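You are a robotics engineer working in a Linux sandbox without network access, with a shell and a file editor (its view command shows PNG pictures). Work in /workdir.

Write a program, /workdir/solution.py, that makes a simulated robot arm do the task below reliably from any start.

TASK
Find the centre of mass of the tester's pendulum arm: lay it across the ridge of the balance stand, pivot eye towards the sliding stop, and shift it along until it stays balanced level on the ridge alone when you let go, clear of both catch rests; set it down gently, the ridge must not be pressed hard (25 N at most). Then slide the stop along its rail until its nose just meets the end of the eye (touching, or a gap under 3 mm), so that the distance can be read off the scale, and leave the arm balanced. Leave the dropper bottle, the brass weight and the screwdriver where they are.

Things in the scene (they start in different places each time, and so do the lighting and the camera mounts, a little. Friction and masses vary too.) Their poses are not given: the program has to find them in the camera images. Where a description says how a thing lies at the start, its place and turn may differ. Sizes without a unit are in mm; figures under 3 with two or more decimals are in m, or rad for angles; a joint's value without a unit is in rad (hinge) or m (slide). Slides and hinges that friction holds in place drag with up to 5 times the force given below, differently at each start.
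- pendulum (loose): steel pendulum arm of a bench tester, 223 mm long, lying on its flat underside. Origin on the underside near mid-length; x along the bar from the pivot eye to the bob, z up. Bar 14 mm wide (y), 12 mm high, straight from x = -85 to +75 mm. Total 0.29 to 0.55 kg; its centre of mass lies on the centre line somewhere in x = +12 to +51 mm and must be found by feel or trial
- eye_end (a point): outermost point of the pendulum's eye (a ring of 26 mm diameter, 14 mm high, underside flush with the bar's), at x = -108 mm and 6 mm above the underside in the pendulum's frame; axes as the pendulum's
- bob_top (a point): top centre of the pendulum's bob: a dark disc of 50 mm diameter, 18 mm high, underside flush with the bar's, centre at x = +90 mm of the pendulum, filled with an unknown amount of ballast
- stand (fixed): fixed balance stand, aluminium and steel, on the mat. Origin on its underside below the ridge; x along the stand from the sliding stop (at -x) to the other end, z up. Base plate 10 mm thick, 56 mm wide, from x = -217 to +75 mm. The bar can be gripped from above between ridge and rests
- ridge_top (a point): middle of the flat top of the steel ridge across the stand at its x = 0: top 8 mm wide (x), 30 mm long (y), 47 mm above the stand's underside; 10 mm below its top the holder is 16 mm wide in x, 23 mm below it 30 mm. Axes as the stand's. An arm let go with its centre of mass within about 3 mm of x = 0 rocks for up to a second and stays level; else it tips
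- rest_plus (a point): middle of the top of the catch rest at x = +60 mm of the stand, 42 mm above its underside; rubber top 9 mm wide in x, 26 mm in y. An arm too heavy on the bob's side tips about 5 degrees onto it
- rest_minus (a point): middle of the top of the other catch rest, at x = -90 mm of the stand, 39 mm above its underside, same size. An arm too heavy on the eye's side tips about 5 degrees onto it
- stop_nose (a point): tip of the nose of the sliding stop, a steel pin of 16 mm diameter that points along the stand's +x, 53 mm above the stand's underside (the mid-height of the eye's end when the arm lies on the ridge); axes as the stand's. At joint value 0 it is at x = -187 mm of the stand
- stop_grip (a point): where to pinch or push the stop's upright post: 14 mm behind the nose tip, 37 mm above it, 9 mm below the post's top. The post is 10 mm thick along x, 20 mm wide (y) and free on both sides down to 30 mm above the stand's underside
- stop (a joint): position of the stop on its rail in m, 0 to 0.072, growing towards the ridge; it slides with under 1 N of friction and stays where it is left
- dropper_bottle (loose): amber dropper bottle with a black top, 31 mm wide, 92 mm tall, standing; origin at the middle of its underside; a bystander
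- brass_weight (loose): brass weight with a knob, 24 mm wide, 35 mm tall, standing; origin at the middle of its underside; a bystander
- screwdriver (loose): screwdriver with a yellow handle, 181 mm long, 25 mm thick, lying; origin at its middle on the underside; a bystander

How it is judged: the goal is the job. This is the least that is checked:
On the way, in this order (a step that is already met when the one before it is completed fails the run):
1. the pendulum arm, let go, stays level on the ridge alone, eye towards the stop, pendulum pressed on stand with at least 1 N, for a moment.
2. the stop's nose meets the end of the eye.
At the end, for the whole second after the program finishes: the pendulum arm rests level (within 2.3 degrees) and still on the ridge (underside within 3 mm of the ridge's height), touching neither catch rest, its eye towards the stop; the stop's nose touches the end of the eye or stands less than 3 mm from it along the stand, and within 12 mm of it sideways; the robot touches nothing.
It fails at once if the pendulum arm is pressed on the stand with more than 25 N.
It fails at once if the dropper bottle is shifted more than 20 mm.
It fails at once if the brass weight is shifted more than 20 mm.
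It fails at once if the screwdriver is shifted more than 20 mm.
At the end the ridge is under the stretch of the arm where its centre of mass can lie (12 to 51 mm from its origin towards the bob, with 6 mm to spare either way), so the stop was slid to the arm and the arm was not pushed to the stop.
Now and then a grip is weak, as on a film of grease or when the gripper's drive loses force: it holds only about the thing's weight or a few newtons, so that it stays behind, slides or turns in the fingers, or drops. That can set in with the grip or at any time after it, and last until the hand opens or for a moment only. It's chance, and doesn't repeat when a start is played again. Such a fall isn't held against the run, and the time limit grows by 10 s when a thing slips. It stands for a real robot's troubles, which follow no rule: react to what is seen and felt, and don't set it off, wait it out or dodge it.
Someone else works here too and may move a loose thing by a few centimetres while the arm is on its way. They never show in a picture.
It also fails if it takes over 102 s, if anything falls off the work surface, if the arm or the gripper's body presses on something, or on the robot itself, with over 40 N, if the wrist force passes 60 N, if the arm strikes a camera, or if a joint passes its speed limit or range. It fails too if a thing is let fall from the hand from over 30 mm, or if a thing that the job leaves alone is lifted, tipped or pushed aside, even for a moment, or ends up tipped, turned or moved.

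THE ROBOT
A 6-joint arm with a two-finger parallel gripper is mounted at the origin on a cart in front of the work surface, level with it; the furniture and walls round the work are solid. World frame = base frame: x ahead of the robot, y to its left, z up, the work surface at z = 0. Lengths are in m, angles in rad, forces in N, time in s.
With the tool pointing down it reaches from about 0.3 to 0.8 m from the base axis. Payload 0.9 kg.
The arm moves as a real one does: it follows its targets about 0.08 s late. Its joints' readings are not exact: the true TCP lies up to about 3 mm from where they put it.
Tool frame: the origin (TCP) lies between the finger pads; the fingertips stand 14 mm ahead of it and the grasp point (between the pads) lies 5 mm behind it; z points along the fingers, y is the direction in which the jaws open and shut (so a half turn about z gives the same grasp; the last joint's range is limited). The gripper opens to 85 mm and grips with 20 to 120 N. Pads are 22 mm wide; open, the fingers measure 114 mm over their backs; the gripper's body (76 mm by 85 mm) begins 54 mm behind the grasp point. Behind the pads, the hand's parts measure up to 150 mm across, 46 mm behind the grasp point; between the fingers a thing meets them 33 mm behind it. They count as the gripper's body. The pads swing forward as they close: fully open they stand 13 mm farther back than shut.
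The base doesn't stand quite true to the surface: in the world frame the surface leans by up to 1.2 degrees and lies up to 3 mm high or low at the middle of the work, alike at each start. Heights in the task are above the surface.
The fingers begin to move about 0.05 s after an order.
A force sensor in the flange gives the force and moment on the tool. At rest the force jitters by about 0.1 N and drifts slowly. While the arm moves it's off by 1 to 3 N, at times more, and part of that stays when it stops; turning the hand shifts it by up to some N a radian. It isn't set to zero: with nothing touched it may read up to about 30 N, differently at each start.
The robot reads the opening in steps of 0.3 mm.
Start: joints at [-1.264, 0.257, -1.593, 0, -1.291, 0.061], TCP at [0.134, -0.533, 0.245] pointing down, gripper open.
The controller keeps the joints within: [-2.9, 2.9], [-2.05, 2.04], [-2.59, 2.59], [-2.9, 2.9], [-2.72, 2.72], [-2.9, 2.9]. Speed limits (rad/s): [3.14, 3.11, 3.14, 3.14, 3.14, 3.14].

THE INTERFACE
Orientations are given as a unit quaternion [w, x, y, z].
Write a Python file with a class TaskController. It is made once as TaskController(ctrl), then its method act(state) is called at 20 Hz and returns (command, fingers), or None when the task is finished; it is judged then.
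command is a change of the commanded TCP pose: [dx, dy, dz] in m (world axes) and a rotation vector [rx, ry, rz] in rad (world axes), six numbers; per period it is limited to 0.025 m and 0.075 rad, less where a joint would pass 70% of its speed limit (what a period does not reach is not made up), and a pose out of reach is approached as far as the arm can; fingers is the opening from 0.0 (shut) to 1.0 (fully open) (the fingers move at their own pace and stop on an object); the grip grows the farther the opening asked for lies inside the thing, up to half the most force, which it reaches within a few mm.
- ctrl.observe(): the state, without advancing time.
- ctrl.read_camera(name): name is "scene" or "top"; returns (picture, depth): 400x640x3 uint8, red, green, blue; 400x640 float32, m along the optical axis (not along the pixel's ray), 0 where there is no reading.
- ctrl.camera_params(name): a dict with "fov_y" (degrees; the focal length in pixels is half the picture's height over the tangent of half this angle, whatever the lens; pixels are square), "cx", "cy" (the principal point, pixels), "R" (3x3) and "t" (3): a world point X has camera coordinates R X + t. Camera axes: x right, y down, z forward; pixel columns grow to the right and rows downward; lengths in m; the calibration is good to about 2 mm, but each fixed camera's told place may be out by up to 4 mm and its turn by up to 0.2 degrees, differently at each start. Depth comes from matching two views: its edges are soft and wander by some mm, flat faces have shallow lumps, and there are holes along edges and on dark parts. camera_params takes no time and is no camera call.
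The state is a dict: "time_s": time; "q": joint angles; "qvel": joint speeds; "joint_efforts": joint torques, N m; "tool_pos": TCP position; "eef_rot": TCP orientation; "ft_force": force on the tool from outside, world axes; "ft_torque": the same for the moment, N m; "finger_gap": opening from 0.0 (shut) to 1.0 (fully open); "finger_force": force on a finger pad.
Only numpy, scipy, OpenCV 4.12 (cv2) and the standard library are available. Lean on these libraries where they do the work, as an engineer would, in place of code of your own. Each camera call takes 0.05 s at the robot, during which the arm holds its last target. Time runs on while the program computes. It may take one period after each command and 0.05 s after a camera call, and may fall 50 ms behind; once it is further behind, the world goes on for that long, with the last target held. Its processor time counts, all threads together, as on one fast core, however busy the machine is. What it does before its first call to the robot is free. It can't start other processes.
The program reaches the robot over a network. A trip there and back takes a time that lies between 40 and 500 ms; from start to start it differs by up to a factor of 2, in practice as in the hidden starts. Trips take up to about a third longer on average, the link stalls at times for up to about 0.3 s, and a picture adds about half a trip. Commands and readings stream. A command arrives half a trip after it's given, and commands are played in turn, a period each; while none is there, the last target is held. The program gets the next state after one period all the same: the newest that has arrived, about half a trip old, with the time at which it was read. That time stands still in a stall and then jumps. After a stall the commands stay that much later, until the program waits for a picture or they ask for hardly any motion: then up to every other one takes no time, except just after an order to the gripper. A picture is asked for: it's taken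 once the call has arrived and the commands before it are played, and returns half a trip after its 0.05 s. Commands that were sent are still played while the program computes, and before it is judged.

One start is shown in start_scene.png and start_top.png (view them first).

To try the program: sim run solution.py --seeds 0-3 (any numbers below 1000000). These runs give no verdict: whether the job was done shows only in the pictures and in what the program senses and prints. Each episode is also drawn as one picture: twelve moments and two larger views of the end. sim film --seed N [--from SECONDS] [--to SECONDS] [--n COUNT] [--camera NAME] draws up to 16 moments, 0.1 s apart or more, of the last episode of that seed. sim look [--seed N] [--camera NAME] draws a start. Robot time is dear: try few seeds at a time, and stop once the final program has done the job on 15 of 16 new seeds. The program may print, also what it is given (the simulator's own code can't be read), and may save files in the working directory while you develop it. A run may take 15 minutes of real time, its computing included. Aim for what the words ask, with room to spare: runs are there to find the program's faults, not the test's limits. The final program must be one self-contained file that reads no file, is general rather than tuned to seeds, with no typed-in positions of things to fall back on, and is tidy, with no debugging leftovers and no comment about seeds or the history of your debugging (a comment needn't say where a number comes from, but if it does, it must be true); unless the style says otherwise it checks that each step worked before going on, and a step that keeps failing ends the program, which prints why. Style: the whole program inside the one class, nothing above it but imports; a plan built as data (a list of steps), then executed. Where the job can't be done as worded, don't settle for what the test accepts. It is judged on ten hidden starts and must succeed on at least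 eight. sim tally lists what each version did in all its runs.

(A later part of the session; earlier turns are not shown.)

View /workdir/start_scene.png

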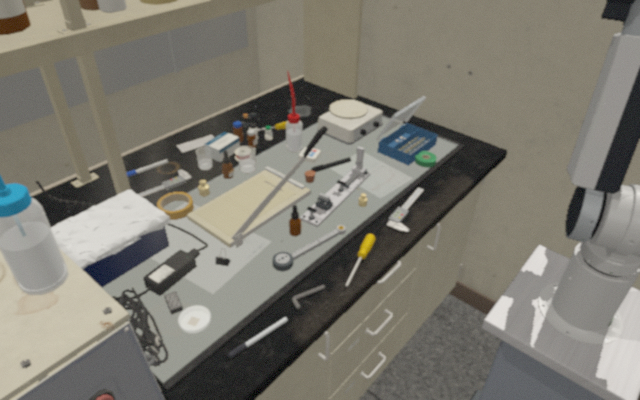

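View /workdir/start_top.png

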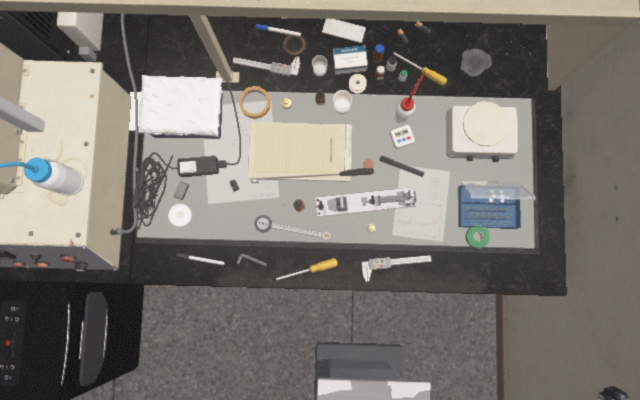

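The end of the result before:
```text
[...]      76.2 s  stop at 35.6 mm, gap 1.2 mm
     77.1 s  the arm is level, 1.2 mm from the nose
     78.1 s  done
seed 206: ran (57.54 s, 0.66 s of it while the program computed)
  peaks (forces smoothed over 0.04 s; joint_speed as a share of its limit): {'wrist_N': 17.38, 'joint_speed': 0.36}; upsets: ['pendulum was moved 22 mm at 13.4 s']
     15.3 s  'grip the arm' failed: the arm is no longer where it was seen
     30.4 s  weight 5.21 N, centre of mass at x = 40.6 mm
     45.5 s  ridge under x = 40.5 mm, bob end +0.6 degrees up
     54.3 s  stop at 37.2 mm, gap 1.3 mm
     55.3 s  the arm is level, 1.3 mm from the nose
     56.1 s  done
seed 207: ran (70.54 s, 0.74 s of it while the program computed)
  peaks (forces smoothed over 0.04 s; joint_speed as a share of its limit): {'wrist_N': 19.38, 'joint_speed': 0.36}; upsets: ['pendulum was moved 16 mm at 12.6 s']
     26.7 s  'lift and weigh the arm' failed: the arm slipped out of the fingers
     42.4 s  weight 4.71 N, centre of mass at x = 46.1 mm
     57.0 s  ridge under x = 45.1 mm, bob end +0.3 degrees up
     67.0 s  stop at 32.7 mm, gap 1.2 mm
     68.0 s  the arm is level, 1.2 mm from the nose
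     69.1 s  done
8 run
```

```bash
cd /workdir; sim run solution.py --seeds 208-215 | grep -v -E "printed:|drawn"; sim tally | tail -8; python3 - <<'E'
import cv2,glob,numpy as np
t=[]
for s in range(200,216):
    im=cv2.imread(sorted(glob.glob('pics/film_*_%d.png'%s))[-1])
    c=cv2.resize(im[820:975,830:1030],None,fx=2.4,fy=2.4,interpolation=cv2.INTER_CUBIC);cv2.putText(c,str(s),(5,20),0,.7,(0,255,255),2);t.append(c)
cv2.imwrite('a.png',np.vstack([np.hstack(t[i:i+4]) for i in range(0,16,4)]))
E
```

View /workdir/a.png

```text
seed 208: ran (73.03 s, 0.68 s of it while the program computed)
  peaks (forces smoothed over 0.04 s; joint_speed as a share of its limit): {'wrist_N': 18.85, 'joint_speed': 0.39}
     25.8 s  weight 3.71 N, centre of mass at x = 19.0 mm
     39.0 s  ridge under x = 19.1 mm, bob end -1.8 degrees up
     39.0 s  'check the balance' failed: the arm is only just balanced
     59.0 s  ridge under x = 22.6 mm, bob end +0.2 degrees up
     69.5 s  stop at 55.1 mm, gap 1.2 mm
     70.5 s  the arm is level, 1.3 mm from the nose
     71.6 s  done
seed 209: ran (57.53 s, 0.62 s of it while the program computed)
  peaks (forces smoothed over 0.04 s; joint_speed as a share of its limit): {'wrist_N': 20.15, 'joint_speed': 0.36}
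     28.7 s  weight 3.87 N, centre of mass at x = 26.8 mm
     43.2 s  ridge under x = 26.7 mm, bob end +0.0 degrees up
     53.8 s  stop at 51.1 mm, gap 1.2 mm
     54.8 s  the arm is level, 1.3 mm from the nose
     56.0 s  done
seed 210: ran (58.51 s, 0.62 s of it while the program computed)
  peaks (forces smoothed over 0.04 s; joint_speed as a share of its limit): {'wrist_N': 17.04, 'joint_speed': 0.37}; upsets: ['pendulum was moved 23 mm at 13.7 s']
     15.8 s  'grip the arm' failed: the arm is no longer where it was seen
     32.2 s  weight 4.25 N, centre of mass at x = 40.0 mm
     45.7 s  ridge under x = 39.4 mm, bob end +0.3 degrees up
     55.2 s  stop at 38.3 mm, gap 1.3 mm
     56.2 s  the arm is level, 1.3 mm from the nose
     57.1 s  done
seed 211: ran (68.4 s, 0.81 s of it while the program computed)
  peaks (forces smoothed over 0.04 s; joint_speed as a share of its limit): {'wrist_N': 18.03, 'joint_speed': 0.36}; upsets: ['pendulum was moved 22 mm at 13.8 s']
     15.8 s  'grip the arm' failed: the arm is no longer where it was seen
     29.8 s  'lift and weigh the arm' failed: the arm slipped out of the fingers
     44.4 s  weight 5.07 N, centre of mass at x = 35.9 mm
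     56.4 s  ridge under x = 35.8 mm, bob end -0.1 degrees up
     65.2 s  stop at 41.9 mm, gap 1.3 mm
     66.2 s  the arm is level, 1.3 mm from the nose
     67.0 s  done
seed 212: ran (73.47 s, 0.73 s of it while the program computed)
  peaks (forces smoothed over 0.04 s; joint_speed as a share of its limit): {'wrist_N': 17.36, 'joint_speed': 0.49}
     26.6 s  weight 4.48 N, centre of mass at x = 43.9 mm
     40.2 s  ridge under x = 44.2 mm, bob end +5.2 degrees up
     40.2 s  'check the balance' failed: the arm tipped onto a catch rest
     60.6 s  ridge under x = 40.2 mm, bob end +1.3 degrees up
     70.0 s  stop at 37.5 mm, gap 1.3 mm
     70.9 s  the arm is level, 1.3 mm from the nose
     72.0 s  done
seed 213: ran (55.46 s, 0.58 s of it while the program computed)
  peaks (forces smoothed over 0.04 s; joint_speed as a share of its limit): {'wrist_N': 18.04, 'joint_speed': 0.36}
     28.0 s  weight 3.31 N, centre of mass at x = 14.7 mm
     42.1 s  ridge under x = 14.5 mm, bob end +0.3 degrees up
     52.2 s  stop at 63.3 mm, gap 1.2 mm
     53.1 s  the arm is level, 1.2 mm from the nose
     54.0 s  done
seed 214: ran (61.03 s, 0.65 s of it while the program computed)
  peaks (forces smoothed over 0.04 s; joint_speed as a share of its limit): {'wrist_N': 16.99, 'joint_speed': 0.36}; upsets: ['pendulum was moved 24 mm at 14.2 s']
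     16.5 s  'grip the arm' failed: the arm is no longer where it was seen
     32.9 s  weight 4.64 N, centre of mass at x = 35.0 mm
     47.2 s  ridge under x = 35.2 mm, bob end +0.4 degrees up
     57.6 s  stop at 42.5 mm, gap 1.2 mm
     58.5 s  the arm is level, 1.3 mm from the nose
     59.5 s  done
seed 215: ran (53.93 s, 0.55 s of it while the program computed)
  peaks (forces smoothed over 0.04 s; joint_speed as a share of its limit): {'wrist_N': 38.15, 'joint_speed': 0.36}; upsets: ['pendulum was moved 25 mm at 12.0 s']
     25.0 s  weight 4.31 N, centre of mass at x = 32.8 mm
     37.9 s  ridge under x = 32.9 mm, bob end +0.2 degrees up
     42.5 s  'slide the stop' failed: the fingers did not close on the stop's post
     44.9 s  'slide the stop' failed: the fingers did not close on the stop's post
     47.3 s  'slide the stop' failed: the fingers did not close on the stop's post
     50.0 s  'slide the stop' failed: the fingers did not close on the stop's post
     52.5 s  'slide the stop' failed: the fingers did not close on the stop's post
     52.5 s  giving up: 'slide the stop' failed 5 times
8 run
version 4, dev.py: 3 runs, on seeds 0-2; peak wrist force 35 N, highest fall 39 mm, largest shift of a thing to be left alone 108 mm
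version 5, dev.py: 4 runs, on seeds 0-1,4-5; peak wrist force 31 N, highest fall 4 mm, largest shift of a thing to be left alone 0 mm
version 6, dev.py: 4 runs, on seeds 0-1,6-7; peak wrist force 19 N, highest fall 0 mm, largest shift of a thing to be left alone 0 mm
version 7, dev.py: 4 runs, on seeds 6-9; peak wrist force 19 N, highest fall 0 mm, largest shift of a thing to be left alone 0 mm
version 8, dev.py: 4 runs, on seeds 2-5; peak wrist force 23 N, highest fall 32 mm, largest shift of a thing to be left alone 0 mm
version 9, dev.py: 2 runs, on seeds 3,5; peak wrist force 38 N, highest fall 45 mm, largest shift of a thing to be left alone 0 mm
version 10, solution.py: 4 runs, on seeds 100-103; peak wrist force 19 N, highest fall 0 mm, largest shift of a thing to be left alone 0 mm
version 11, solution.py as it stands: 16 runs, on seeds 200-215; peak wrist force 38 N, highest fall 0 mm, largest shift of a thing to be left alone 0 mm
```

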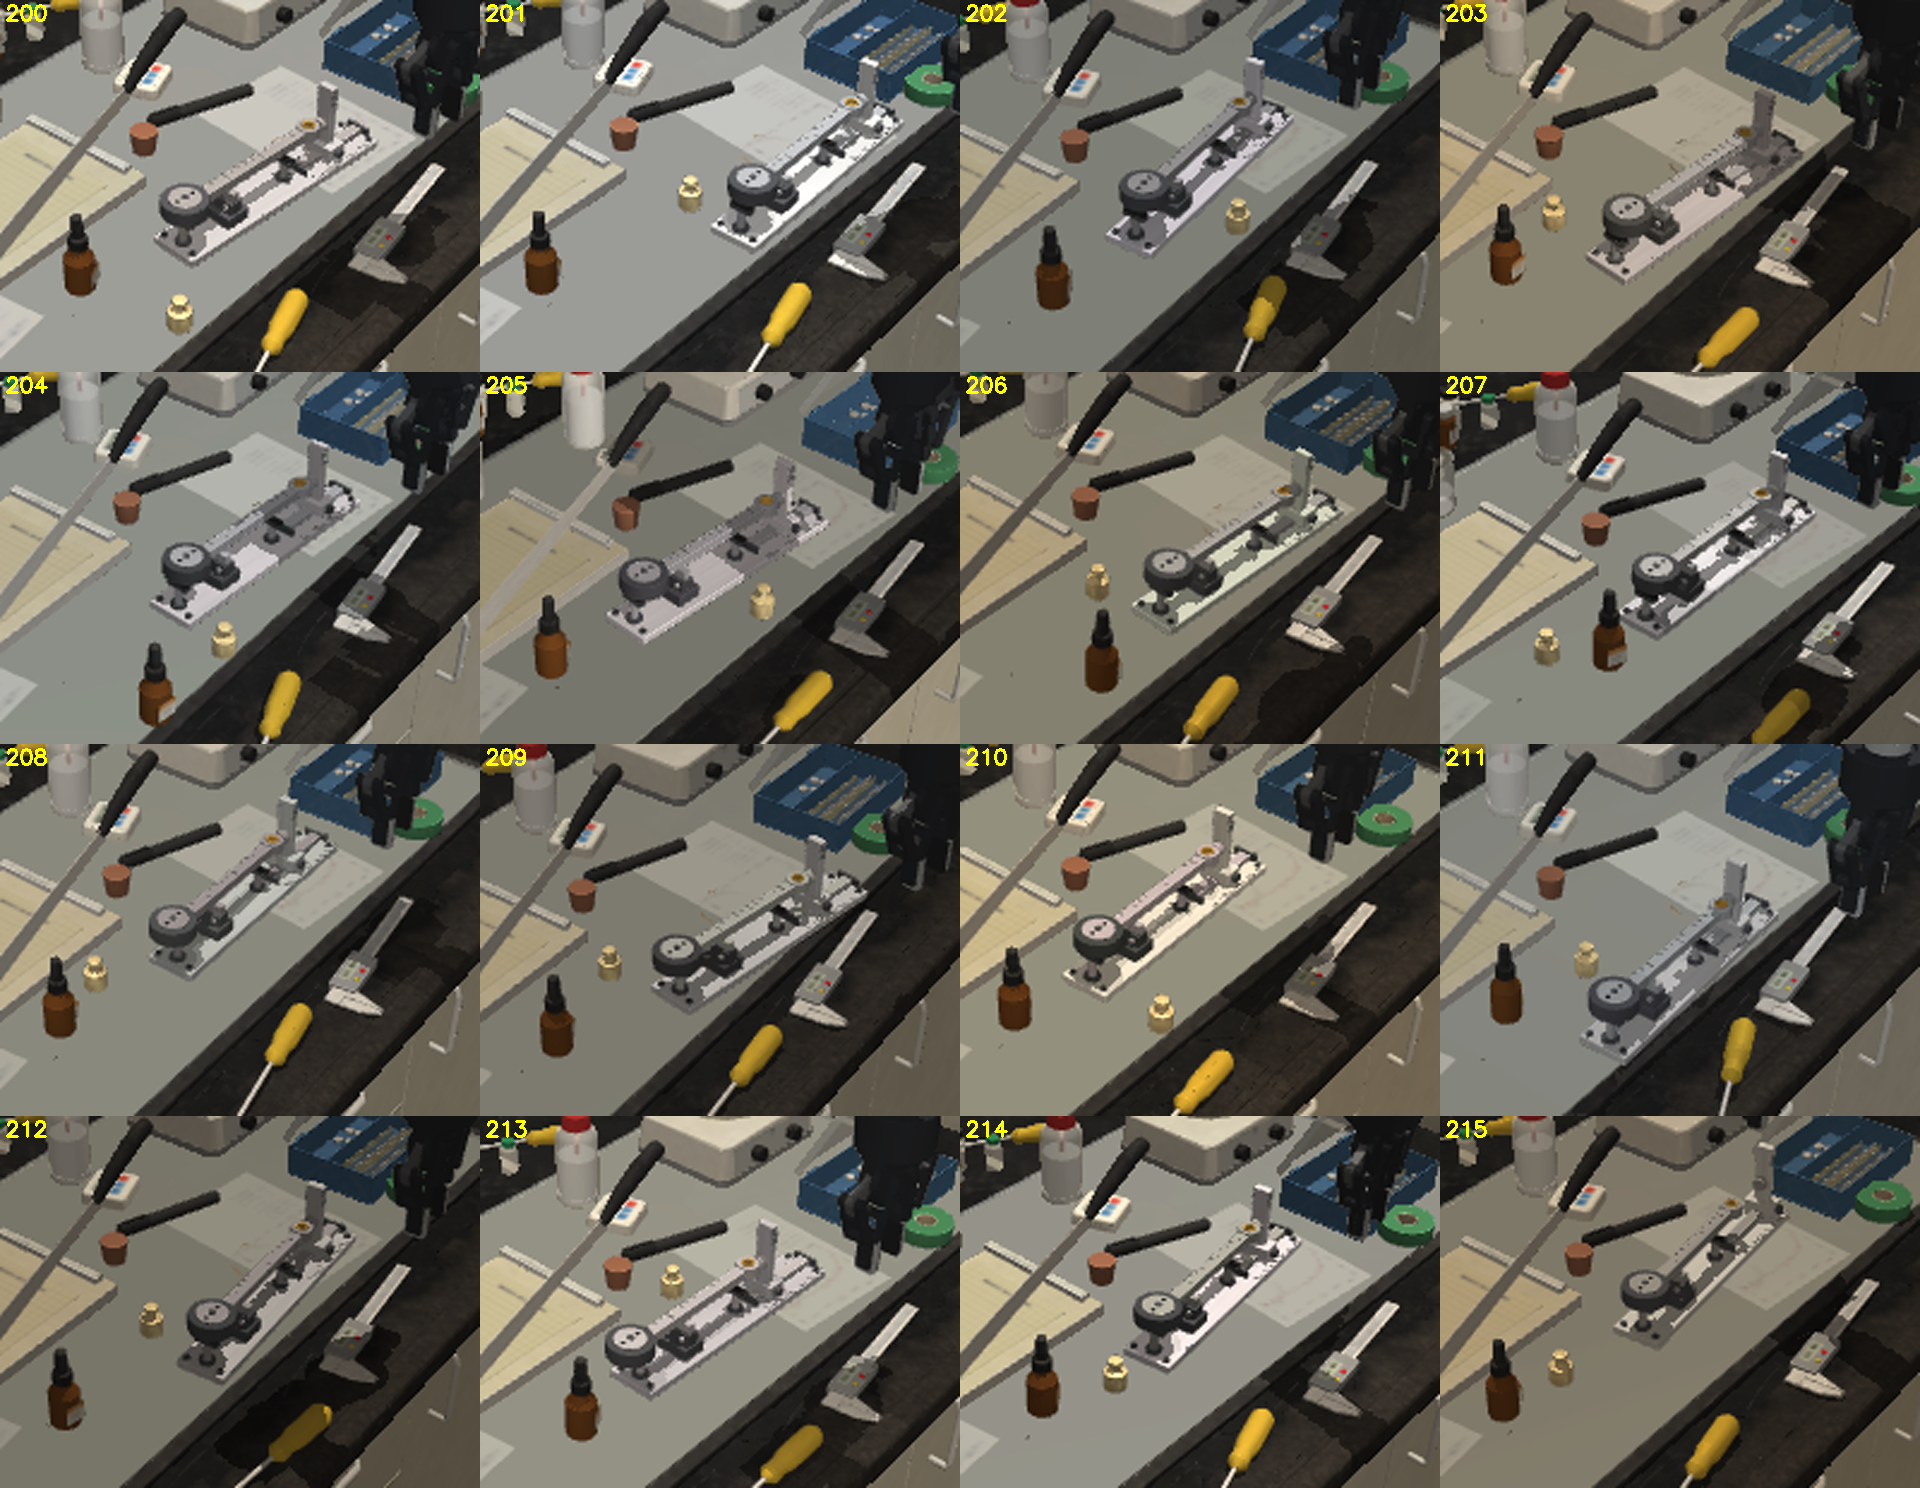

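```bash
cd /workdir; p=$(sim film --seed 215 --from 41.5 --to 42.6 --n 2 | awk '{print $2}'); cp $p b.png; python3 - <<'E'
import cv2,glob,numpy as np
im=cv2.imread(sorted(glob.glob('pics/film_*_215.png'))[-1]);b=cv2.imread('b.png');print(b.shape)
top=cv2.resize(im[820:960,300:520],None,fx=3,fy=3,interpolation=2);sc=cv2.resize(im[760:900,880:1100],None,fx=3,fy=3,interpolation=2)
r=np.hstack([top,sc]);b=cv2.resize(b,(r.shape[1],int(b.shape[0]*r.shape[1]/b.shape[1])))
cv2.imwrite('a.png',np.vstack([r,b]))
E
head -8 solution.py; grep -n -i -E "seed|debug|open\(|pickle" solution.py
```

View /workdir/a.png

```text
(450, 1200, 3)
import cv2
import numpy as np
from scipy import ndimage, optimize, sparse
from scipy.sparse.csgraph import dijkstra
from scipy.spatial.transform import Rotation


class TaskController:
```

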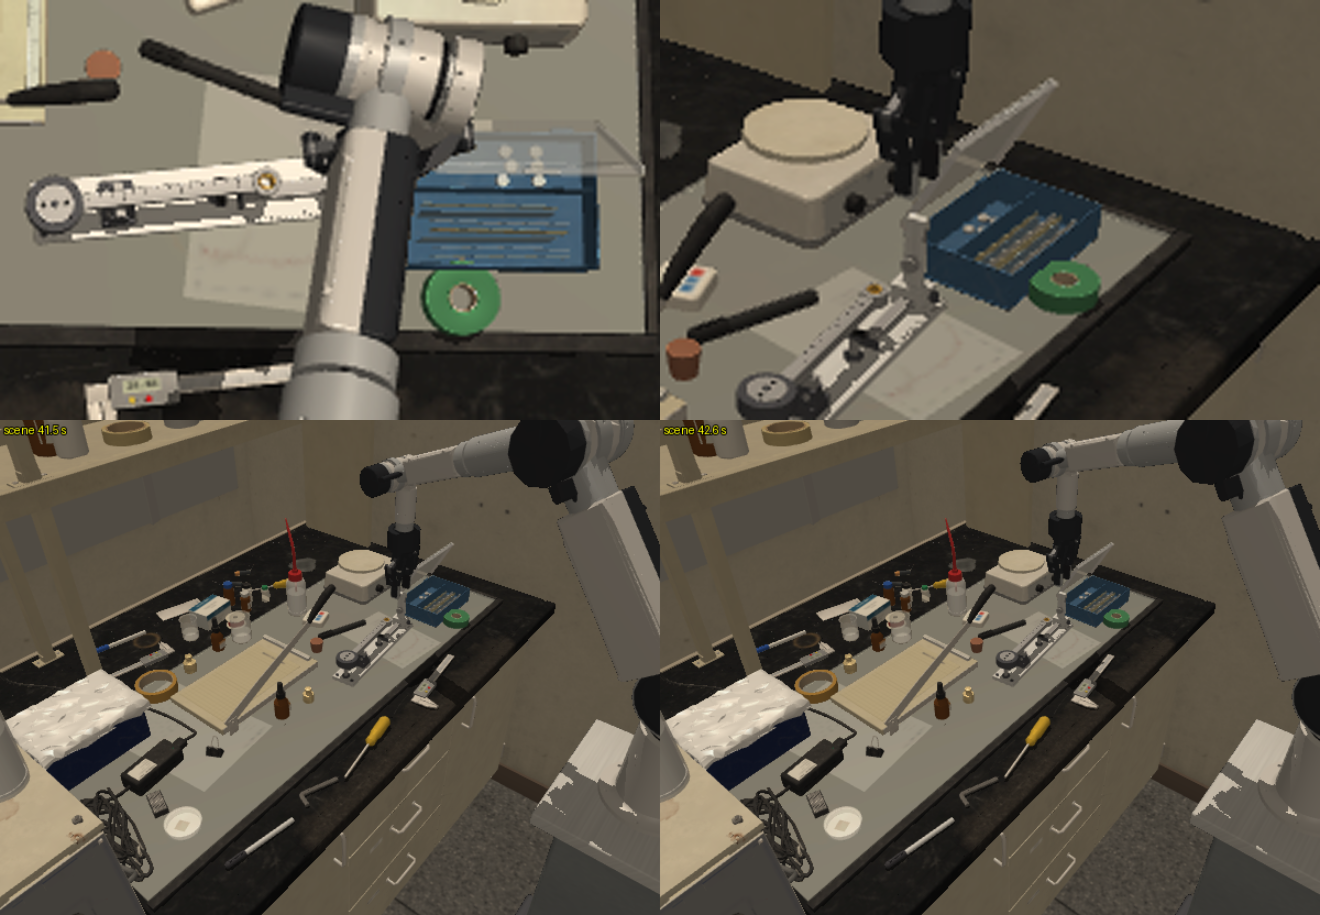

